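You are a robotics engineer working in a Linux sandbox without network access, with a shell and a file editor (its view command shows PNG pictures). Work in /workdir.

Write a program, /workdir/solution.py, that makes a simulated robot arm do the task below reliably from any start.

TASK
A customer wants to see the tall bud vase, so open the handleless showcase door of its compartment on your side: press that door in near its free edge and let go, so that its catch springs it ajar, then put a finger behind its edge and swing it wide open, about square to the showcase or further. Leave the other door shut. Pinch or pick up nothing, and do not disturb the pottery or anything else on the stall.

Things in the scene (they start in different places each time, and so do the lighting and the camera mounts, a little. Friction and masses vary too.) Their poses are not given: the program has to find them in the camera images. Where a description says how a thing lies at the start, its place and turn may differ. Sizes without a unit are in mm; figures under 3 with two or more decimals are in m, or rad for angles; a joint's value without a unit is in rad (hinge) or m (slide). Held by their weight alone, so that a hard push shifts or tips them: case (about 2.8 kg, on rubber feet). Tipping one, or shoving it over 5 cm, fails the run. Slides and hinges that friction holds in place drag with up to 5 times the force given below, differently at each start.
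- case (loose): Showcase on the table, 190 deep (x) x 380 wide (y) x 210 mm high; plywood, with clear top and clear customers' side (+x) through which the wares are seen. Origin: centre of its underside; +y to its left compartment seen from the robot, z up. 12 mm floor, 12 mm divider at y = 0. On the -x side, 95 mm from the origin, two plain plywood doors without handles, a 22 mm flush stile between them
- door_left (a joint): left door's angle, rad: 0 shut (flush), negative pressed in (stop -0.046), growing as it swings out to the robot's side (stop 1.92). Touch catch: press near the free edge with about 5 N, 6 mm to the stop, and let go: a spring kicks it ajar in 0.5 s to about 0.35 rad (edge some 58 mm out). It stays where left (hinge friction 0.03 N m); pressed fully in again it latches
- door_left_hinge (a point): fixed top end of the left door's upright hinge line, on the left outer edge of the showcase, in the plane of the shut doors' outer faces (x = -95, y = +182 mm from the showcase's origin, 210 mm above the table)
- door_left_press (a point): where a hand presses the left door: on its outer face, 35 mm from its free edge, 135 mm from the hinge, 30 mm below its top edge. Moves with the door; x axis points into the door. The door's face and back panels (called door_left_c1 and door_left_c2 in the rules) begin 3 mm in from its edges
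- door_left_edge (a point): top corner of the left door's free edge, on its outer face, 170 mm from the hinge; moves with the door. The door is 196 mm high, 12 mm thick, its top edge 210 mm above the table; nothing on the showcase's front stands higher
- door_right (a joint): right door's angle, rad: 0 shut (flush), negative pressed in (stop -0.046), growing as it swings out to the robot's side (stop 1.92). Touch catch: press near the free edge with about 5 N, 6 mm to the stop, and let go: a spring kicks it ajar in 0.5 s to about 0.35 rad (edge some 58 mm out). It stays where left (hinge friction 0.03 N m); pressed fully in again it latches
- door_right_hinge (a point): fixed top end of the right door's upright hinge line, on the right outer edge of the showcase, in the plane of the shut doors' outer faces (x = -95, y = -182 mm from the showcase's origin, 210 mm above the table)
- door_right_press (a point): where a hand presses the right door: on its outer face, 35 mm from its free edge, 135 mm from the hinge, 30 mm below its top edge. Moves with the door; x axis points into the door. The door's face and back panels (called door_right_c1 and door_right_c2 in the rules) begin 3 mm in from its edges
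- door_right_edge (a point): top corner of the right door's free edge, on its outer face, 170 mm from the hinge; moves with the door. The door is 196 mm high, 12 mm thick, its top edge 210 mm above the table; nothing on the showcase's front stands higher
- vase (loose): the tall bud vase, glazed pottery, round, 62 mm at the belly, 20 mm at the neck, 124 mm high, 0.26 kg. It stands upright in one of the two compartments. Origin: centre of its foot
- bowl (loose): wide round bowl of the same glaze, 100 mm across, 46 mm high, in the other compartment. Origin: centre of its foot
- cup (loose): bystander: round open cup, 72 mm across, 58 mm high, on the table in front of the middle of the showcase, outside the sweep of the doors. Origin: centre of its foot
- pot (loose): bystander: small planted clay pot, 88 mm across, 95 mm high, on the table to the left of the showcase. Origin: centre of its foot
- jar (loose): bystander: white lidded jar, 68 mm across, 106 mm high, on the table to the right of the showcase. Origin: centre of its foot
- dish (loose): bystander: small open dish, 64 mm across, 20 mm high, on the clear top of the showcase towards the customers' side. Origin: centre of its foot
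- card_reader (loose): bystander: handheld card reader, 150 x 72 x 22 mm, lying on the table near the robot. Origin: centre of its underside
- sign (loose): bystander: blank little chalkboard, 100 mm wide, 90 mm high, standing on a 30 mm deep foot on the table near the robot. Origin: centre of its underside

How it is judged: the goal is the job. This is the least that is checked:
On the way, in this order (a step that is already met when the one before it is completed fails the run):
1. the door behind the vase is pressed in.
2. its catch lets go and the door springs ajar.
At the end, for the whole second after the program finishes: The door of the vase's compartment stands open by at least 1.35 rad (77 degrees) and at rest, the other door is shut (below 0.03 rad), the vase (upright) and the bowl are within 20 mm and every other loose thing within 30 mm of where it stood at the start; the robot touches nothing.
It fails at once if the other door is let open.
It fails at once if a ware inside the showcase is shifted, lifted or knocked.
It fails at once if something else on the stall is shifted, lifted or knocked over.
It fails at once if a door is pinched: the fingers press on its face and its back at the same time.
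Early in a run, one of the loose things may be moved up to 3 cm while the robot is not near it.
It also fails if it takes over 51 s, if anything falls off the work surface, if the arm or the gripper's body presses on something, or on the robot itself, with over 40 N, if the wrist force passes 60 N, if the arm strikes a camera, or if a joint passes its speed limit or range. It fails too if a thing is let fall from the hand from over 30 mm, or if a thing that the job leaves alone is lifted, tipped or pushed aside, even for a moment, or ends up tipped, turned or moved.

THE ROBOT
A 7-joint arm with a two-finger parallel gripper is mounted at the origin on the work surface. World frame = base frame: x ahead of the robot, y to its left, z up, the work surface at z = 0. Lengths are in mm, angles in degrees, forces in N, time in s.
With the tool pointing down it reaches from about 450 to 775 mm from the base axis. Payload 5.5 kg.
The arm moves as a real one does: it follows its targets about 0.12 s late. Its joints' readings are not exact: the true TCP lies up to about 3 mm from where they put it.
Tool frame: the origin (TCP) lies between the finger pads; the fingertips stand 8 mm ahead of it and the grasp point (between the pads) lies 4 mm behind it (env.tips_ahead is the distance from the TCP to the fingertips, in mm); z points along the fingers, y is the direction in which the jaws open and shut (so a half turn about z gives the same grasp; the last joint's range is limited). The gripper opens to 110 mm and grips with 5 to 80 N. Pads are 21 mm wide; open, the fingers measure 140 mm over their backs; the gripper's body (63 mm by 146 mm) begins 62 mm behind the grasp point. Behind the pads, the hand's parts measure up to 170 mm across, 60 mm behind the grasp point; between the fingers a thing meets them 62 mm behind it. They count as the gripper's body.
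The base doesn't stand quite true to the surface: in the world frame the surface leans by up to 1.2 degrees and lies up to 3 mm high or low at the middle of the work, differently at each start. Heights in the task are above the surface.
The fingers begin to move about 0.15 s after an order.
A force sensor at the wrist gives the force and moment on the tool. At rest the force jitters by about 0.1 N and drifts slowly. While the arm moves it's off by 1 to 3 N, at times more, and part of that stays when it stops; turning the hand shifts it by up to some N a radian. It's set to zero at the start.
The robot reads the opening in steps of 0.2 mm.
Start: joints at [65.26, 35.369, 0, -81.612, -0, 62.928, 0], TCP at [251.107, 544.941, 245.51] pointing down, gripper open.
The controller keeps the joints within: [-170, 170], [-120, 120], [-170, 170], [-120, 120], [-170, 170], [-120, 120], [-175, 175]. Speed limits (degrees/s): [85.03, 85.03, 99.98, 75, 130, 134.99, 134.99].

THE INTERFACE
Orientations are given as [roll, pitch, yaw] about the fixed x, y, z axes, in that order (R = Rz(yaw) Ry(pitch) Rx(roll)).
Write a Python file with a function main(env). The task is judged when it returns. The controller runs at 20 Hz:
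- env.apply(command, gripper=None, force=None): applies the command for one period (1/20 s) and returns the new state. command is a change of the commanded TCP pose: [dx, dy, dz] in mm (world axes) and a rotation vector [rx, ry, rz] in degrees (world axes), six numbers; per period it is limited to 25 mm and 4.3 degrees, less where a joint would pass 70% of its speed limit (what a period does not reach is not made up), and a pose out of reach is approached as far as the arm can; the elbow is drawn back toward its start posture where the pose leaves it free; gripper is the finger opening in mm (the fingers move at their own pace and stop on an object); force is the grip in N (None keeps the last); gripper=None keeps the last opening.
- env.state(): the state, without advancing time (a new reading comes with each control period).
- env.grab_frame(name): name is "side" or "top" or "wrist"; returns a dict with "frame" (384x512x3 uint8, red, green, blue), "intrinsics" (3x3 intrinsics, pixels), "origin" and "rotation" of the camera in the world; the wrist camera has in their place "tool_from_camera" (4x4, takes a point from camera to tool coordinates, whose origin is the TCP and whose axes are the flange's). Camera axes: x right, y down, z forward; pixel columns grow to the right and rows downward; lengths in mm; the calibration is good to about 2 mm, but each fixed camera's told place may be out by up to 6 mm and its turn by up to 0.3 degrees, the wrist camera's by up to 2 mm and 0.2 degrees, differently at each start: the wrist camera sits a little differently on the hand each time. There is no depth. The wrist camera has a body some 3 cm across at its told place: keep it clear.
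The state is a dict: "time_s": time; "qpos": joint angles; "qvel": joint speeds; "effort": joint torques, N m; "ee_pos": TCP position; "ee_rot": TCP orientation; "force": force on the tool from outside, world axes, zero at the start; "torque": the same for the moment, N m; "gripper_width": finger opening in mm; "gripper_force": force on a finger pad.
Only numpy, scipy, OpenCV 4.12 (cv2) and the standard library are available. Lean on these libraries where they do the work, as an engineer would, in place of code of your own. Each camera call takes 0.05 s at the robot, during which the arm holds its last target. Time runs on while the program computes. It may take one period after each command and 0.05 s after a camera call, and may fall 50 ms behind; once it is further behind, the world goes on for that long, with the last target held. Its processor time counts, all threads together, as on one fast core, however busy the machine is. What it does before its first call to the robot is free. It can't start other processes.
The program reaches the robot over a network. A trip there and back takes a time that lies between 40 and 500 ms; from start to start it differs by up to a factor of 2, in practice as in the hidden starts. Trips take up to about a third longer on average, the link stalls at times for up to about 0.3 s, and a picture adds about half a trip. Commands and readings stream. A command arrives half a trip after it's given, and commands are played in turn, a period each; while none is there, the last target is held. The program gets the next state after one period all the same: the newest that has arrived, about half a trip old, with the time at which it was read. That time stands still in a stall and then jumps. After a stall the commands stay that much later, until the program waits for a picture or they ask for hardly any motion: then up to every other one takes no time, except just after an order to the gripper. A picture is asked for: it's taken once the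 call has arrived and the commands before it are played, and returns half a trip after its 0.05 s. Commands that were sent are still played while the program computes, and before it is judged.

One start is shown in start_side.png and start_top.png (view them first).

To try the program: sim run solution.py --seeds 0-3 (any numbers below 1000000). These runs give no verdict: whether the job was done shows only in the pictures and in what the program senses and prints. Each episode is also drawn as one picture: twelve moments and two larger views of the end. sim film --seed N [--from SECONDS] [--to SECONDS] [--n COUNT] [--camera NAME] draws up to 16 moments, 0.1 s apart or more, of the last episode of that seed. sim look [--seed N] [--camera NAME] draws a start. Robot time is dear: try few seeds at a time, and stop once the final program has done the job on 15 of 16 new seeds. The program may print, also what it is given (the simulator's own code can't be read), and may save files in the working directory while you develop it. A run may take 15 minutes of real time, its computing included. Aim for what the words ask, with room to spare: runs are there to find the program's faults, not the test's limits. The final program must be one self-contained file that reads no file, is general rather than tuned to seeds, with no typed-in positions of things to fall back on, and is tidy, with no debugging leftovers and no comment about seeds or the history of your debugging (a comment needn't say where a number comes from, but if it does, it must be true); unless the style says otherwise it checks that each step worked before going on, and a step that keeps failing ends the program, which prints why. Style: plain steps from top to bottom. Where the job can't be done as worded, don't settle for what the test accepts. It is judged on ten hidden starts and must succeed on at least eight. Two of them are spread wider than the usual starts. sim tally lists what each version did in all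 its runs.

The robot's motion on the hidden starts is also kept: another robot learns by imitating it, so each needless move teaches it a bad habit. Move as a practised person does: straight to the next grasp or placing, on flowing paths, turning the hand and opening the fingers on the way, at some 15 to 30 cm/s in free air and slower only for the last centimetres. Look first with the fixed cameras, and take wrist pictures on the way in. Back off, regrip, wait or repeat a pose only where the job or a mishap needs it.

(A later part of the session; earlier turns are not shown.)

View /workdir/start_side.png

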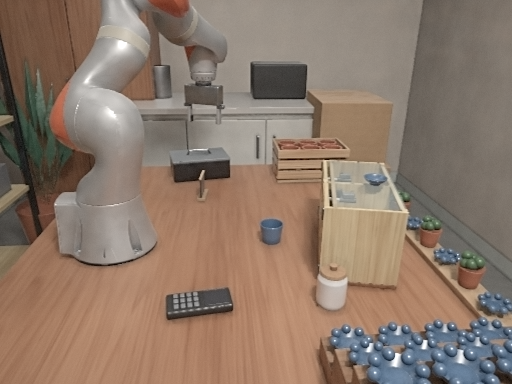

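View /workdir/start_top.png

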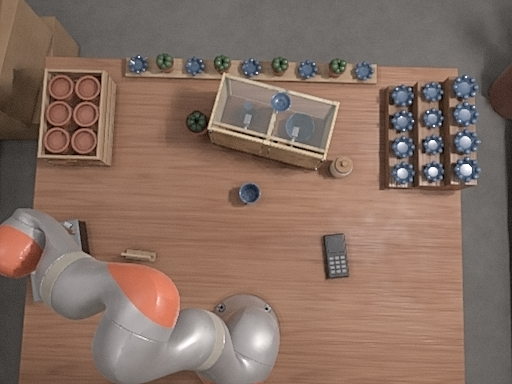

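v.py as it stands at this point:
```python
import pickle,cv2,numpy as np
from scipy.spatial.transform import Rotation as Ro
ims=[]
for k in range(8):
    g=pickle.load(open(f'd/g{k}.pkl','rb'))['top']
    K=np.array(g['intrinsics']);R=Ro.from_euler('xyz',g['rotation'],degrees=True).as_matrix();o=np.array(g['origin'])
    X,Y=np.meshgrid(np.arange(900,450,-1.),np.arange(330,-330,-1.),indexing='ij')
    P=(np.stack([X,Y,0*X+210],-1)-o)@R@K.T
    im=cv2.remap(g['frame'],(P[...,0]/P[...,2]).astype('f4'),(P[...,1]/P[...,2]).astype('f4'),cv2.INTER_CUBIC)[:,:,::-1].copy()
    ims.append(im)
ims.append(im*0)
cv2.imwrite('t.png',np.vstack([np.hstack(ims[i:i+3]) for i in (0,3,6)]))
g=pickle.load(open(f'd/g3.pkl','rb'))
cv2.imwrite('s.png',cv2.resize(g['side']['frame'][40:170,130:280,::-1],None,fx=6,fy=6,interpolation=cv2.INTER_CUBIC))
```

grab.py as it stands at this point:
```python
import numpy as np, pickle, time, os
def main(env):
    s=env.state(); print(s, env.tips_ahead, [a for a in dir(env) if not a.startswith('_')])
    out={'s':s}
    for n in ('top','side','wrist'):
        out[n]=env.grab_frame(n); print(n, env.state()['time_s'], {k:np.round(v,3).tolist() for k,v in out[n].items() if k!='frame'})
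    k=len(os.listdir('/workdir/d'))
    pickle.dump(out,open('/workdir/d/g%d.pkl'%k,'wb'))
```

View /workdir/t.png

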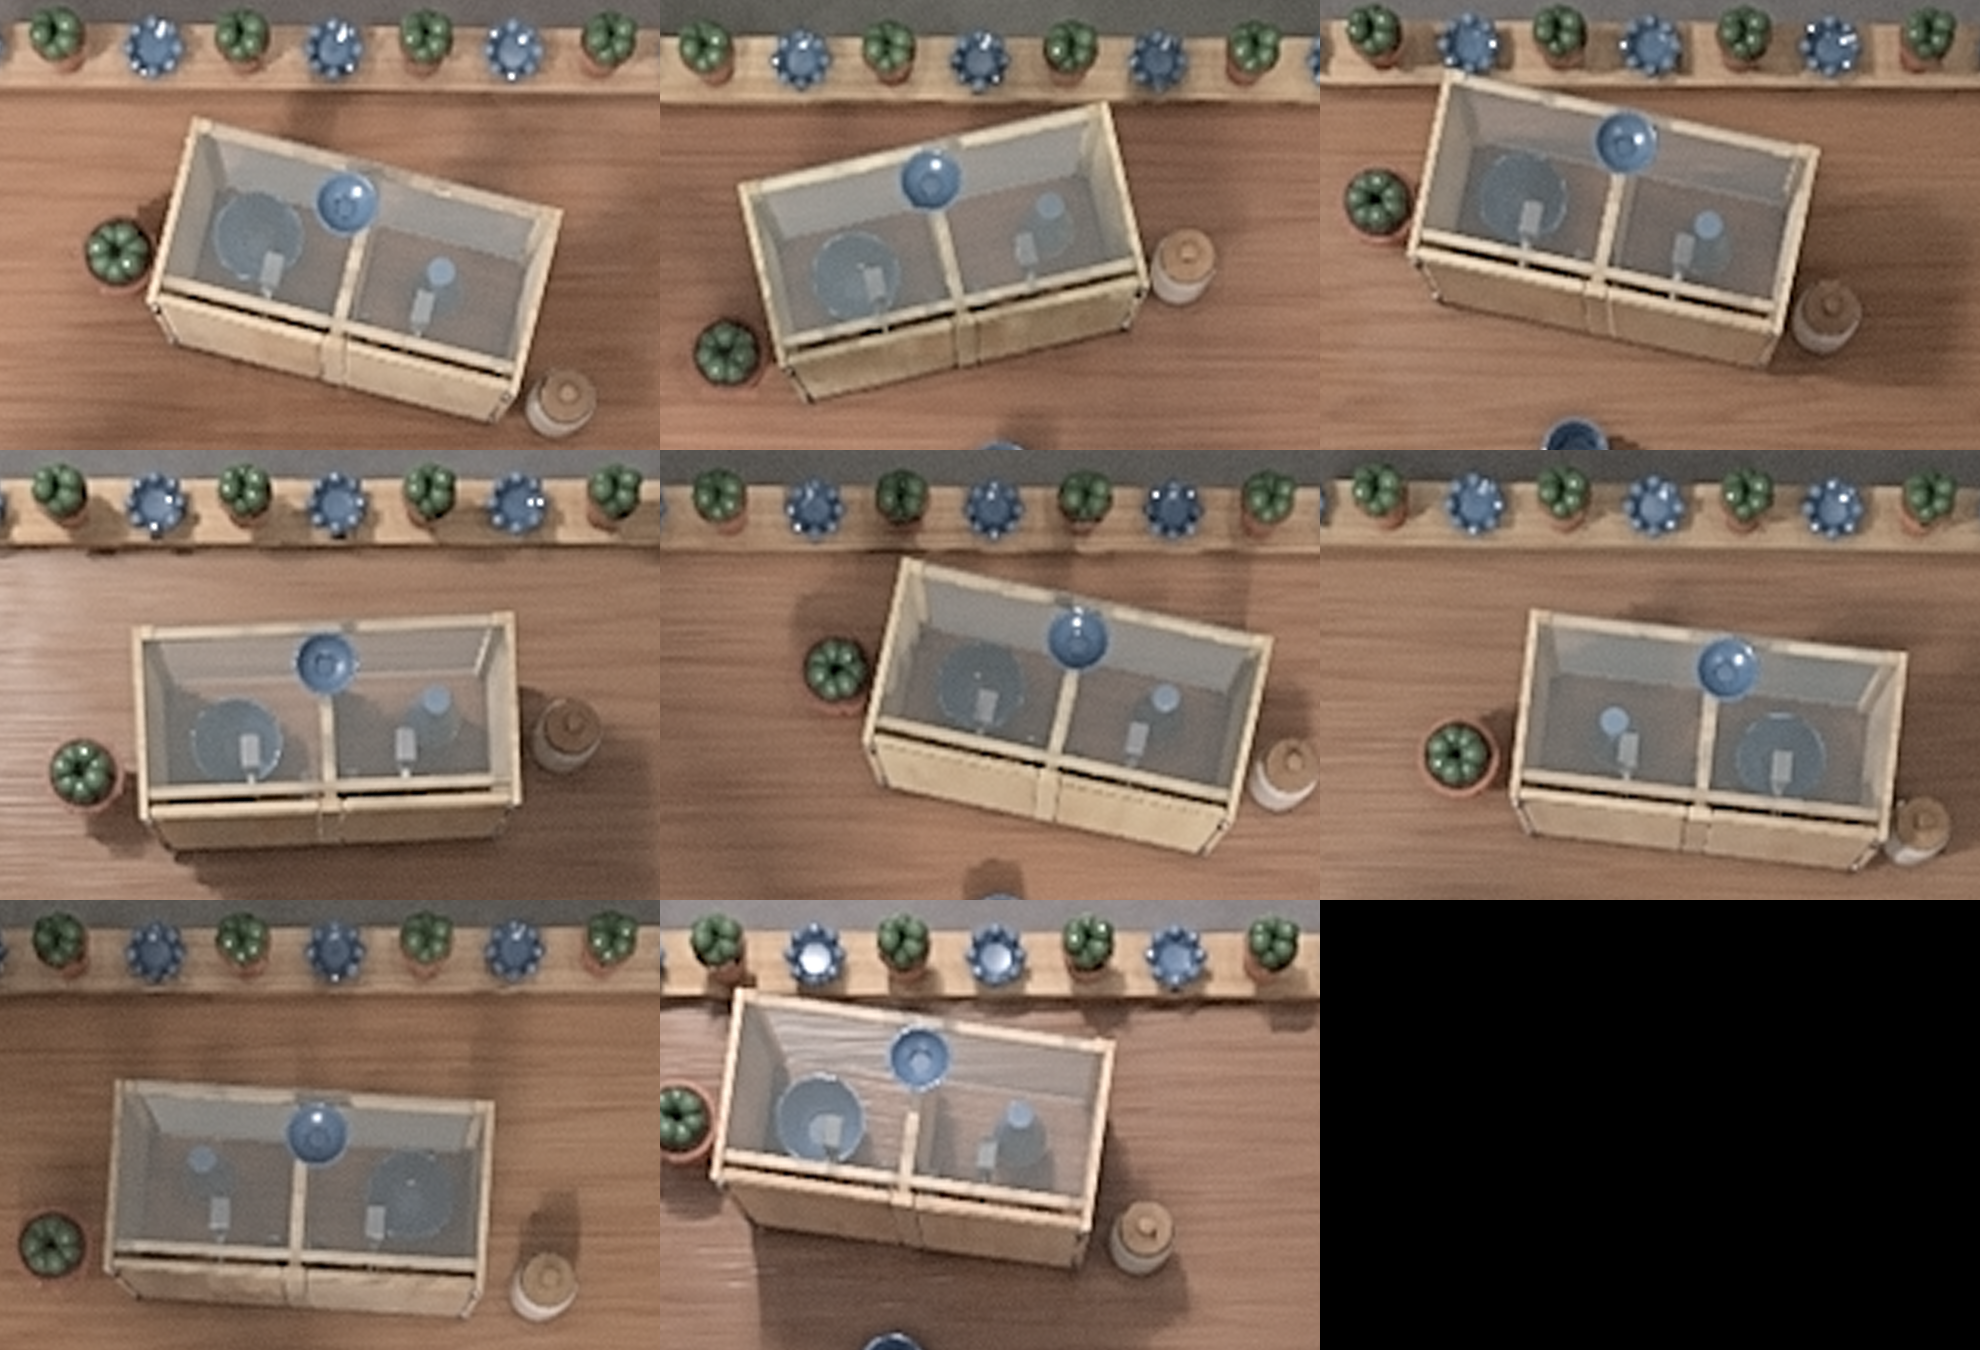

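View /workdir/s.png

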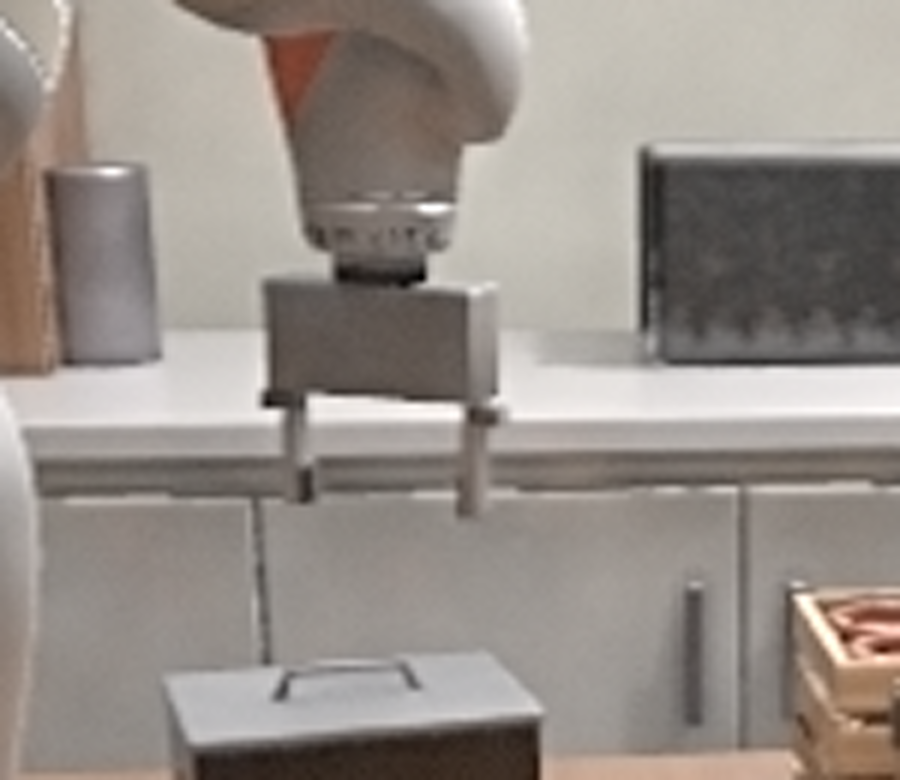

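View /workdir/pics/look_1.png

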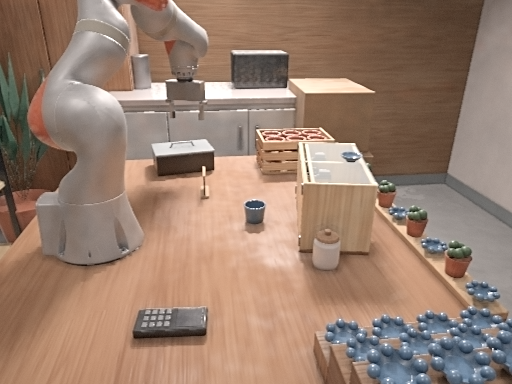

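```bash
cd /workdir; cat > p.py <<'E'
import pickle,cv2,numpy as np,time
from scipy.spatial.transform import Rotation as Ro
from scipy.optimize import minimize
from scipy.ndimage import map_coordinates
def cam(g): return np.array(g['intrinsics']),Ro.from_euler('xyz',g['rotation'],degrees=True).as_matrix(),np.array(g['origin'])
def rect(g,pose,xs,ys,z):
    K,R,o=cam(g);X,Y=np.meshgrid(xs,ys,indexing='ij');c,s=np.cos(pose[2]),np.sin(pose[2])
    P=(np.stack([pose[0]+c*X-s*Y,pose[1]+s*X+c*Y,0*X+z],-1)-o)@R@K.T
    return cv2.remap(g['frame'],(P[...,0]/P[...,2]).astype('f4'),(P[...,1]/P[...,2]).astype('f4'),cv2.INTER_CUBIC)
def coarse(g):
    xs=np.arange(350,1000,3.);ys=np.arange(-450,450,3.)
    im=rect(g,(0,0,0),xs,ys,210)
    L=np.log(im[...,:2].astype('f4').mean(2)+10)
    top=np.minimum(cv2.morphologyEx(L,cv2.MORPH_TOPHAT,np.ones((7,7),'u1')),.35)
    best=(-9,)
    u,v=np.meshgrid(np.arange(-60,61)*3.,np.arange(-75,76)*3.,indexing='ij')
    for a in np.radians(np.arange(-35,35.1,2)):
        x=np.cos(a)*u+np.sin(a)*v;y=abs(-np.sin(a)*u+np.cos(a)*v)
        ins=(abs(x)<95)&(y<190)
        T=(ins&((y>178)|(x>83)|(y<6)|(x<-83)|(abs(x+69)<6))).astype('f4')
        T-=cv2.GaussianBlur(T,(0,0),3)
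        r=cv2.matchTemplate(top,T,cv2.TM_CCORR)/np.linalg.norm(T)
        _,m,_,l=cv2.minMaxLoc(r)
        if m>best[0]:best=(m,xs[l[1]+60],ys[l[0]+75],a)
    return best
if __name__=='__main__':
  ims=[]
  for k in range(8):
    g=pickle.load(open(f'd/g{k}.pkl','rb'))['top']
    t=time.process_time();b=coarse(g);print(np.round(b,2),time.process_time()-t)
    ims.append(rect(g,b[1:],np.arange(130,-170,-1.),np.arange(230,-230,-1.),210)[:,:,::-1].copy())
  ims.append(np.mean(ims,0).astype('u1'))
  cv2.imwrite('t.png',np.vstack([np.hstack(ims[i:i+3]) for i in (0,3,6)]))
  m=ims[-1].mean(2)
  print(list(zip(range(130,-170,-1),m[:,90:140].mean(1).round().tolist()))[20:60], list(zip(range(130,-170,-1),m[:,90:140].mean(1).round().tolist()))[180:240])
E
python3 p.py
```

View /workdir/t.png

```text
[ 6.04e+00  6.44e+02 -2.40e+01 -2.60e-01] 0.12441685300000005
[7.49e+00 6.65e+02 4.80e+01 2.30e-01] 0.11651249500000005
[ 7.16e+00  6.98e+02  3.90e+01 -1.90e-01] 0.0995301420000001
[6.29e+00 6.35e+02 6.00e+00 5.00e-02] 0.0830610730000001
[ 5.94e+00  6.59e+02 -7.80e+01 -2.30e-01] 0.08589970200000008
[ 7.00e+00  6.23e+02 -5.70e+01 -1.20e-01] 0.08270994199999993
[ 5.92e+00  6.14e+02  3.00e+01 -5.00e-02] 0.09009610000000001
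[ 6.76e+00  6.89e+02  7.80e+01 -1.20e-01] 0.10048927100000005
[(110, 113.0), (109, 114.0), (108, 114.0), (107, 115.0), (106, 114.0), (105, 113.0), (104, 111.0), (103, 108.0), (102, 106.0), (101, 104.0), (100, 105.0), (99, 109.0), (98, 116.0), (97, 125.0), (96, 137.0), (95, 150.0), (94, 163.0), (93, 174.0), (92, 184.0), (91, 190.0), (90, 193.0), (89, 194.0), (88, 192.0), (87, 188.0), (86, 182.0), (85, 176.0), (84, 169.0), (83, 163.0), (82, 157.0), (81, 152.0), (80, 148.0), (79, 145.0), (78, 144.0), (77, 143.0), (76, 142.0), (75, 143.0), (74, 143.0), (73, 144.0), (72, 145.0), (71, 146.0)] [(-50, 112.0), (-51, 112.0), (-52, 111.0), (-53, 110.0), (-54, 109.0), (-55, 108.0), (-56, 105.0), (-57, 102.0), (-58, 100.0), (-59, 99.0), (-60, 103.0), (-61, 113.0), (-62, 128.0), (-63, 146.0), (-64, 163.0), (-65, 177.0), (-66, 188.0), (-67, 195.0), (-68, 199.0), (-69, 200.0), (-70, 196.0), (-71, 189.0), (-72, 177.0), (-73, 158.0), (-74, 133.0), (-75, 104.0), (-76, 76.0), (-77, 54.0), (-78, 43.0), (-79, 47.0), (-80, 64.0), (-81, 91.0), (-82, 121.0), (-83, 148.0), (-84, 170.0), (-85, 185.0), (-86, 194.0), (-87, 198.0), (-88, 196.0), (-89, 190.0), (-90, 181.0), (-91, 170.0), (-92, 158.0), (-93, 145.0), (-94, 136.0), (-95, 129.0), (-96, 125.0), (-97, 123.0), (-98, 122.0), (-99, 123.0), (-100, 125.0), (-101, 126.0), (-102, 127.0), (-103, 127.0), (-104, 128.0), (-105, 128.0), (-106, 128.0), (-107, 128.0), (-108, 128.0), (-109, 128.0)]
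```

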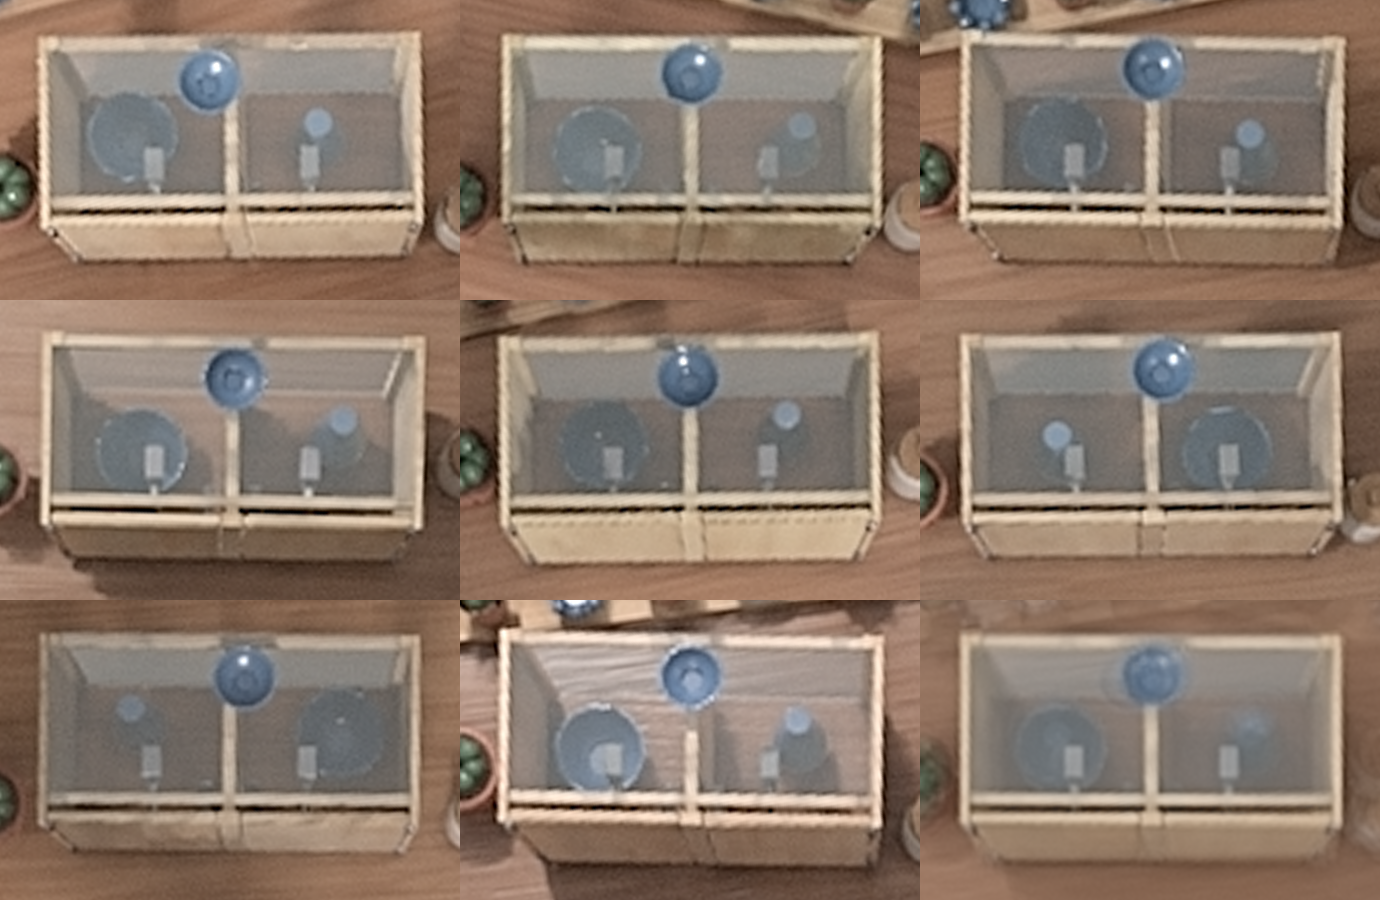

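```bash
cd /workdir; cat > q.py <<'E'
from p import *
def bowl(g,pose):
    xs=np.arange(-130,130,2.);ys=np.arange(-200,200,2.)
    im=rect(g,pose,xs,ys,46).astype('f4')
    b=cv2.GaussianBlur(np.log((im[...,2]+10)/(im[...,0]+10)),(0,0),1)
    u,v=np.meshgrid(np.arange(-30,31)*2.,np.arange(-30,31)*2.,indexing='ij');r=np.hypot(u,v);an=np.arctan2(v,u)
    resp=[]
    for k in range(12):
        sec=np.cos(an-k*np.pi/6)>np.cos(np.pi/12)
        a=sec&(r>36)&(r<47);c=sec&(r>52)&(r<60)
        resp.append(cv2.filter2D(b,-1,(a/a.sum()-c/c.sum()).astype('f4')))
    s=np.median(resp,0)
    X,Y=np.meshgrid(xs,ys,indexing='ij')
    return [s[(abs(X)<45)&(abs(Y-sg*92)<45)].max() for sg in (1,-1)],b
if __name__=='__main__':
  ims=[]
  for k in range(8):
    g=pickle.load(open(f'd/g{k}.pkl','rb'))['top']
    b=coarse(g);s,bb=bowl(g,b[1:]);print(np.round(s,3))
    ims.append(cv2.resize(np.clip(bb[::-1,::-1]*300+150,0,255).astype('u1'),None,fx=2,fy=2))
  cv2.imwrite('t.png',np.vstack([np.hstack(ims[:4]),np.hstack(ims[4:])]))
E
python3 q.py
python3 - <<'E'
a=open('p.py').read().split("if __name__")[0]+open('q.py').read().split("if __name__")[0].replace('from p import *','')
open('ex.py','w').write(a+'''
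import os
def main(env):
    g=env.grab_frame('top');b=coarse(g);pose=b[1:];s,_=bowl(g,pose);side=1 if s[0]<s[1] else -1
    print(b,s)
    st=env.state();cp=st['ee_pos'].copy();cr=Ro.from_euler('xyz',st['ee_rot'],degrees=True)
    Rc=Ro.from_euler('z',pose[2]);W=lambda x,y,z:Rc.apply([x,y,z])+[pose[0],pose[1],0]
    Rt=Rc*Ro.from_euler('xyz',[180,0,180],degrees=True)
    log=[];pics=[]
    def step(p,r):
        nonlocal cp,cr
        s=env.apply(np.r_[p-cp,(r*cr.inv()).as_rotvec(degrees=True)],gripper=0,force=20);cp=p;cr=r;log.append((p,s));return s
    def go(p,r,T):
        p0,r0=cp,cr;n=int(T*20);d=(r*r0.inv()).as_rotvec()
        for i in range(1,n+1):
            t=i/n;u=t**3*(10-15*t+6*t*t);step(p0+(p-p0)*u,Ro.from_rotvec(d*u)*r0)
    def pic():
        f=env.grab_frame('wrist');pics.append((f,env.state(),cp,cr.as_matrix()))
    go(W(-125,side*47,265),Rt,3.5);pic();go(cp,cr,.5);pic()
    go(W(-125,side*47,185),Rt,1);go(cp,cr,.5);pic();f0=env.state()['force'];n0=len(log)
    d=Rc.apply([1,0,0])
    for i in range(200):
        s=step(cp+d*.2,cr)
        if (f0-s['force'])@d>8:break
    go(cp-d*70,cr,.8);go(cp,cr,.5);pic()
    for p,s in log[n0::2]:print(round(s['time_s'],2),np.round(Rc.inv().apply(p-W(0,0,0))[0],2),np.round(Rc.inv().apply(s['ee_pos']-W(0,0,0)),2),np.round(Rc.inv().apply(s['force']-f0),2))
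    go(cp+[0,0,55],cr,.7);go(W(-120,side*47,240),Rt,.7);pic()
    pickle.dump(dict(top=g,pose=pose,side=side,pics=pics,log=log),open('/workdir/d/e%d.pkl'%len(os.listdir('/workdir/d')),'wb'))
''')
E
sim run ex.py --seeds 0; ls d
```

View /workdir/t.png

```text
[0.122 0.099]
[0.131 0.1  ]
[0.134 0.112]
[0.18  0.109]
[0.14  0.084]
[0.095 0.155]
[0.048 0.102]
[0.194 0.107]
seed 0: ran (16.57 s)
  peaks (forces smoothed over 0.04 s; joint_speed as a share of its limit): {'wrist_N': 17.92, 'joint_speed': 0.36}
  printed:
    (6.036080360412598, np.float64(644.0), np.float64(-24.0), np.float64(-0.2617993877991494)) [np.float32(0.12249522), np.float32(0.09900618)]
    6.09 -124.8 [-125.  -47.  185.] [ 0.06 -0.13  0.05]
    6.18 -124.4 [-124.93  -47.    185.  ] [-0.22 -0.06  0.09]
    6.29 -124.0 [-124.58  -47.    185.  ] [-0.14 -0.34 -0.04]
    6.38 -123.6 [-124.22  -47.    185.  ] [-0.07  0.03 -0.16]
    6.48 -123.2 [-123.82  -47.    184.99] [-0.24  0.02  0.02]
    6.59 -122.8 [-123.39  -47.    185.  ] [-0.16  0.11 -0.17]
    6.68 -122.4 [-123.02  -47.    185.  ] [0.2  0.06 0.01]
    6.78 -122.0 [-122.64  -47.    185.  ] [-0.37  0.13  0.04]
    6.88 -121.6 [-122.26  -47.    185.  ] [-0.29  0.15 -0.  ]
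    6.98 -121.2 [-121.86  -47.    185.  ] [-0.33  0.14  0.16]
    7.08 -120.8 [-121.46  -47.    185.  ] [-0.02  0.1  -0.15]
    7.19 -120.4 [-121.02  -47.    185.  ] [-0.15  0.18  0.24]
    7.28 -120.0 [-120.66  -47.01  184.99] [-0.05  0.28 -0.02]
    7.38 -119.6 [-120.26  -47.    184.99] [ 0.02 -0.14  0.03]
    7.48 -119.2 [-119.85  -47.    185.  ] [ 0.01  0.19 -0.15]
    7.58 -118.8 [-119.46  -47.    185.  ] [ 0.15  0.14 -0.05]
    7.68 -118.4 [-119.06  -47.    185.  ] [-0.21  0.02 -0.04]
    7.78 -118.0 [-118.66  -47.    184.99] [ 0.05  0.33 -0.45]
    7.88 -117.6 [-118.25  -47.    185.  ] [ 0.02 -0.09  0.09]
    7.98 -117.2 [-117.85  -47.    185.  ] [-0.01  0.01 -0.28]
    8.09 -116.8 [-117.42  -47.01  185.  ] [-0.11  0.34  0.08]
    8.19 -116.4 [-117.03  -47.    185.  ] [-0.04  0.26  0.21]
    8.28 -116.0 [-116.65  -47.    185.  ] [-0.14  0.03 -0.12]
    8.38 -115.6 [-116.26  -47.    185.  ] [-0.33  0.09  0.11]
    8.49 -115.2 [-115.83  -47.    185.  ] [ 0.    0.   -0.02]
    8.58 -114.8 [-115.46  -47.    185.  ] [-0.19  0.27 -0.07]
    8.69 -114.4 [-115.02  -47.    185.  ] [-0.27 -0.02  0.09]
    8.78 -114.0 [-114.66  -47.    185.  ] [ 0.06  0.21 -0.06]
    8.88 -113.6 [-114.27  -47.01  184.99] [-0.23  0.   -0.2 ]
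    8.98 -113.2 [-113.86  -47.01  185.  ] [-0.32 -0.21  0.32]
    9.09 -112.8 [-113.42  -47.    185.  ] [-0.48 -0.16  0.13]
    9.18 -112.4 [-113.06  -47.    185.  ] [-0.33 -0.16  0.13]
    9.28 -112.0 [-112.65  -47.    185.  ] [-0.16 -0.05  0.11]
    9.38 -111.6 [-112.26  -47.    185.  ] [-0.05  0.21 -0.05]
    9.45 -111.2 [-111.99  -47.    185.  ] [-0.17 -0.01 -0.05]
    9.59 -110.8 [-111.49  -47.    185.  ] [-0.03 -0.06  0.02]
    9.69 -110.4 [-111.22  -47.    185.  ] [-0.07  0.07 -0.01]
    9.79 -110.0 [-110.85  -46.99  185.  ] [-0.31 -0.04 -0.08]
    9.88 -109.6 [-110.49  -47.    185.  ] [-0.07 -0.3  -0.19]
    9.99 -109.2 [-110.06  -47.    185.  ] [-0.29 -0.06  0.05]
    10.08 -108.8 [-109.69  -47.01  185.  ] [-0.15  0.14 -0.01]
    10.19 -108.4 [-109.26  -47.    185.  ] [-0.04  0.3   0.24]
    10.28 -108.0 [-108.89  -47.01  185.  ] [0.01 0.08 0.  ]
    10.38 -107.6 [-108.49  -47.    185.  ] [-0.28 -0.13  0.03]
    10.49 -107.2 [-108.06  -47.    185.  ] [-0.59 -0.21  0.06]
    10.58 -106.8 [-107.84  -47.    184.98] [-3.37  0.07  2.03]
    10.69 -106.4 [-107.51  -46.98  184.98] [-4.33  0.22  3.11]
    10.78 -106.0 [-107.15  -46.98  184.98] [-4.64 -0.01  2.93]
    10.88 -105.6 [-106.76  -46.97  184.98] [-4.65  0.37  3.28]
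    10.99 -105.2 [-106.33  -46.97  184.98] [-4.8   0.57  2.8 ]
    11.08 -104.8 [-105.97  -46.97  184.98] [-4.69  0.13  2.8 ]
    11.19 -104.4 [-105.57  -46.96  184.96] [-5.51  0.39  3.02]
    11.28 -104.0 [-105.21  -46.97  184.97] [-5.53  0.18  2.97]
    11.39 -103.6 [-104.79  -46.97  184.96] [-5.58  0.24  3.3 ]
    11.48 -103.2 [-104.43  -46.97  184.97] [-5.59  0.42  2.85]
    11.58 -102.8 [-104.02  -46.98  184.96] [-5.36  0.32  2.8 ]
    11.68 -102.4 [-103.62  -46.98  184.95] [-5.14  0.4   3.09]
    11.79 -102.0 [-103.19  -46.97  184.96] [-5.37  0.35  2.6 ]
    11.88 -101.6 [-102.84  -46.98  184.96] [-5.78  0.28  2.88]
    11.99 -101.2 [-102.41  -46.98  184.95] [-5.56  0.54  3.05]
    12.09 -100.8 [-102.01  -46.99  184.95] [-5.43  0.47  3.09]
    12.18 -100.4 [-101.65  -47.    184.95] [-5.71  0.29  3.  ]
    12.28 -100.0 [-101.37  -47.    184.94] [-8.96  0.19  5.12]
    12.38 -101.12 [-101.21  -46.99  184.92] [-13.17   0.59   8.13]
    12.48 -107.25 [-101.1   -46.99  184.92] [-15.56   0.35  10.39]
    12.58 -119.26 [-101.8   -46.96  184.91] [-3.3   0.38  2.21]
    12.69 -135.0 [-107.28  -46.95  184.94] [-1.08  0.16  0.48]
    12.79 -150.74 [-118.19  -47.05  184.94] [-0.54 -0.61 -0.19]
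    12.88 -162.75 [-131.6   -47.02  184.98] [-0.87 -0.45  0.2 ]
    12.99 -168.88 [-148.1   -46.97  185.02] [-0.81 -0.91  0.19]
    13.08 -170.0 [-159.47  -46.98  185.02] [-0.79 -0.02  0.36]
    13.18 -170.0 [-166.85  -46.98  185.03] [-1.38  0.25  0.12]
    13.29 -170.0 [-169.44  -46.98  185.05] [-0.56 -0.12 -0.22]
    13.39 -170.0 [-169.91  -47.    185.01] [ 0.04 -0.09  0.06]
    13.49 -170.0 [-169.98  -47.02  185.  ] [-0.39 -0.09 -0.04]
    13.58 -170.0 [-170.    -47.03  185.  ] [-0.23  0.02  0.1 ]
seed 0 drawn, picture: /workdir/pics/film_9_0.png
1 run
e8.pkl
g0.pkl
g1.pkl
g2.pkl
g3.pkl
g4.pkl
g5.pkl
g6.pkl
g7.pkl
```

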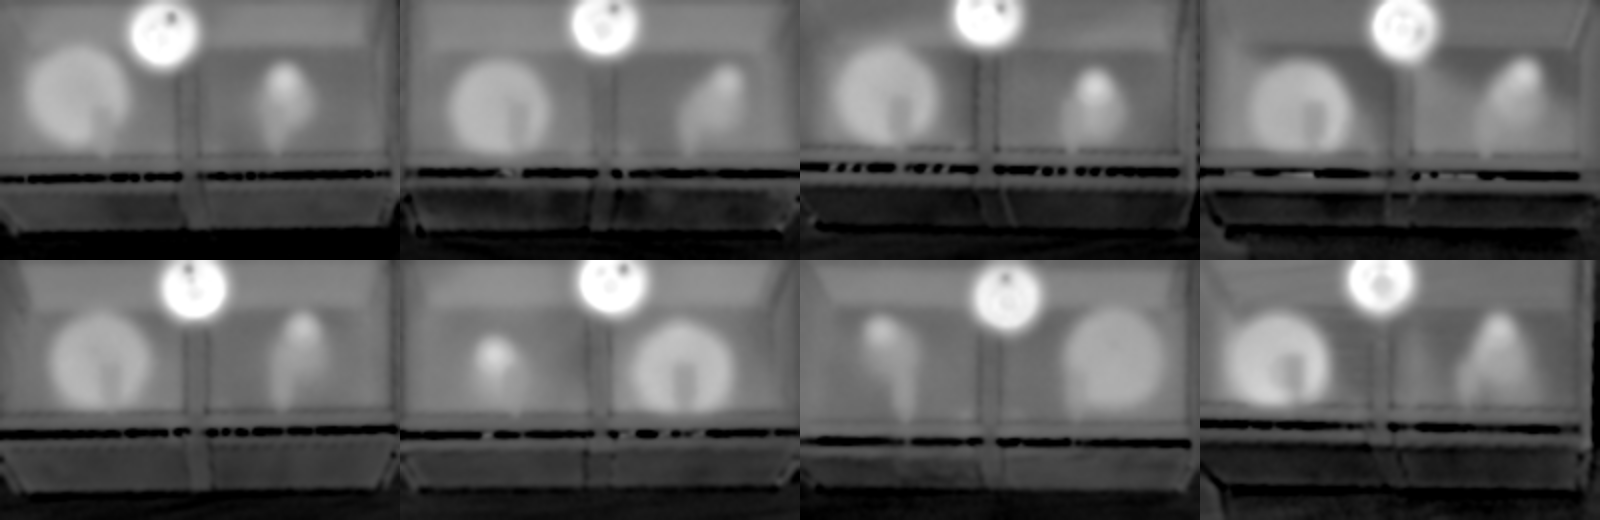

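```bash
cd /workdir; cat > v.py <<'E'
import pickle,cv2,numpy as np
e=pickle.load(open('d/e8.pkl','rb'))
ims=[p[0]['frame'][:,:,::-1] for p in e['pics']]
for p in e['pics']:print(p[1]['time_s'],p[1]['ee_pos']-p[2],p[1]['gripper_width'],p[1]['qpos'].round())
cv2.imwrite('w.png',cv2.resize(np.vstack([np.hstack([ims[1],ims[2]]),np.hstack(ims[3:5])]),None,fx=1.8,fy=1.8,interpolation=cv2.INTER_CUBIC))
E
python3 v.py
```

View /workdir/w.png

View /workdir/pics/film_9_0.png

```text
3.7833 [-0.04047834  0.07838784 -0.01176272] 0.484 [ 10.  25. -18. -97.   9.  60.   4.]
4.4167 [ 0.00129149 -0.01283719  0.00158536] 0.484 [  8.  24. -15. -97.   7.  60.   5.]
6.0333 [ 0.00150528 -0.00513472 -0.00302069] 0.484 [   2.   30.   -8. -101.    6.   49.    6.]
13.7167 [ 0.00175025 -0.00617161 -0.00192253] 0.484 [  -3.   26.   -1. -109.    0.   46.   12.]
15.25 [-0.61326782  0.15311471 -0.03405074] 0.484 [ -4.  26.  -1. -98.   0.  56.  11.]
```

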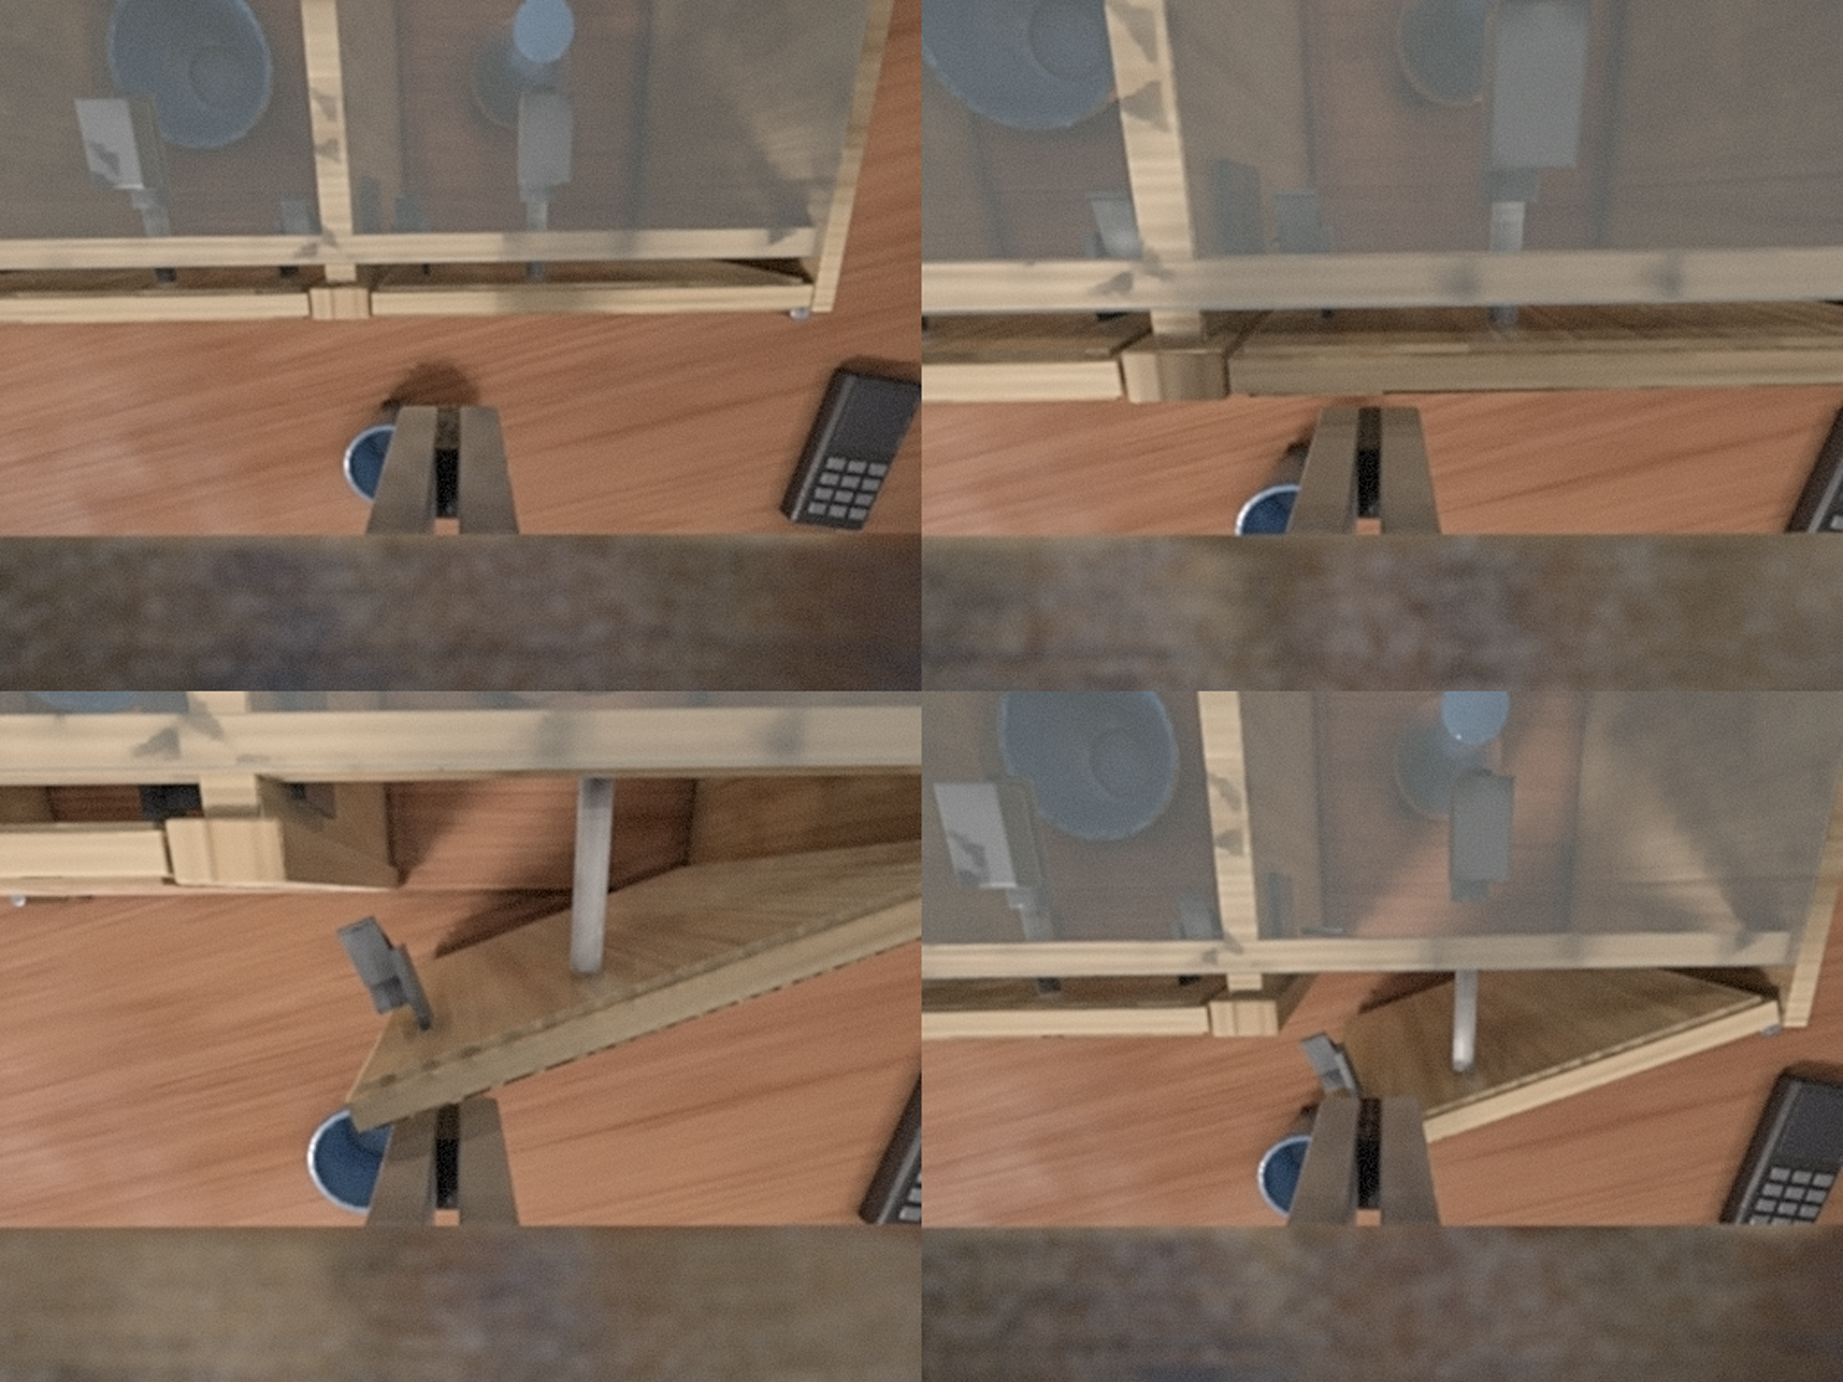

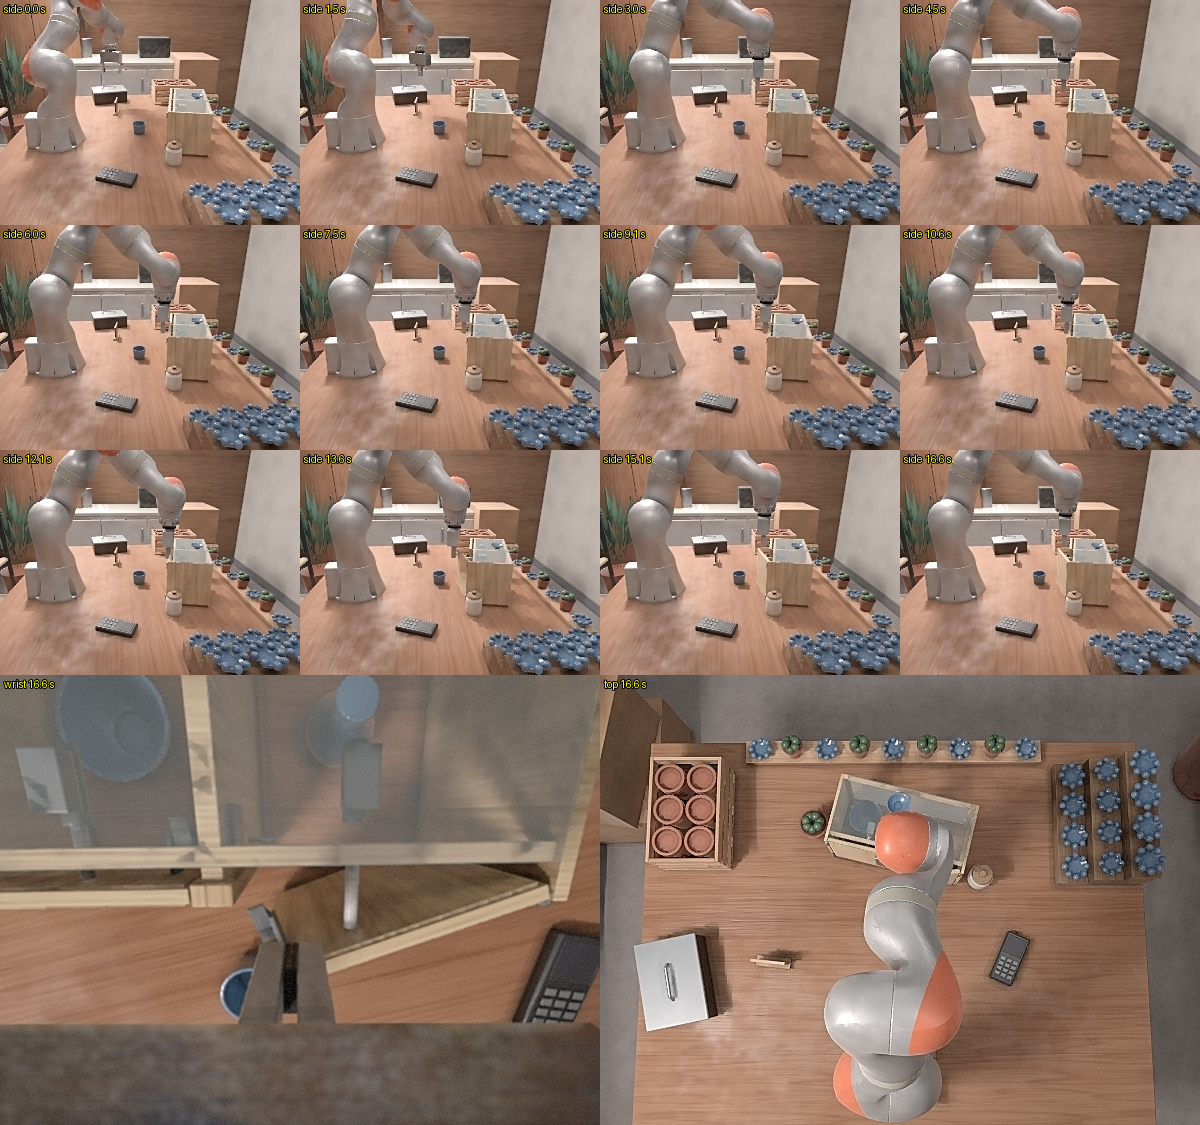

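```bash
cd /workdir; cat > v.py <<'E'
from p import *
e=pickle.load(open('d/e8.pkl','rb'));pose=e['pose']
def wc(p):
    f,s=p[:2];T=np.array(f['tool_from_camera']);R=Ro.from_euler('xyz',s['ee_rot'],degrees=True).as_matrix()
    return dict(frame=f['frame'],intrinsics=f['intrinsics'],origin=s['ee_pos']+R@T[:3,3],rotation=Ro.from_matrix(R@T[:3,:3]).as_euler('xyz',degrees=True))
C=[wc(p) for p in e['pics']]
Rc=Ro.from_euler('z',pose[2])
def tri(a,b):
    A=0;B=0
    for c,u in ((C[3],a),(C[4],b)):
        K,R,o=cam(c);d=R@np.linalg.solve(K,[u[0]/1.8,u[1]/1.8,1]);d/=np.linalg.norm(d);M=np.eye(3)-np.outer(d,d);A=A+M;B=B+M@o
    return Rc.inv().apply(np.linalg.solve(A,B)-[pose[0],pose[1],0]).round(1)
print('plunger',tri((587,972-691),(1463-921,1068-691)),'hook',tri((372,917-691),(1328-921,1034-691)),tri((422,1022-691),(1355-921,1092-691)),'stile',tri((283,880-691),(1278-921,1034-691)))
ims=[rect(C[i],pose,np.arange(0,-170,-.25),np.arange(60,-210,-.25),210)[:,:,::-1].copy() for i in (1,4)]
for im in ims:
    for x in (-63,-75,-83,-95):cv2.line(im,(0,-x*4),(60,-x*4),(0,0,255));cv2.line(im,(1000,-x*4),(1080,-x*4),(0,0,255))
    for y in (6,-6,11,-11,-182,-190):cv2.line(im,((60-y)*4,100),((60-y)*4,160),(0,0,255))
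cv2.imwrite('w.png',np.vstack(ims))
E
python3 v.py
```

View /workdir/w.png

```text
plunger [-121.1  -85.9  180.8] hook [-106.3  -28.6  181.2] [-142.6  -38.4  155.1] stile [-97.6 -15.4 210.4]
```

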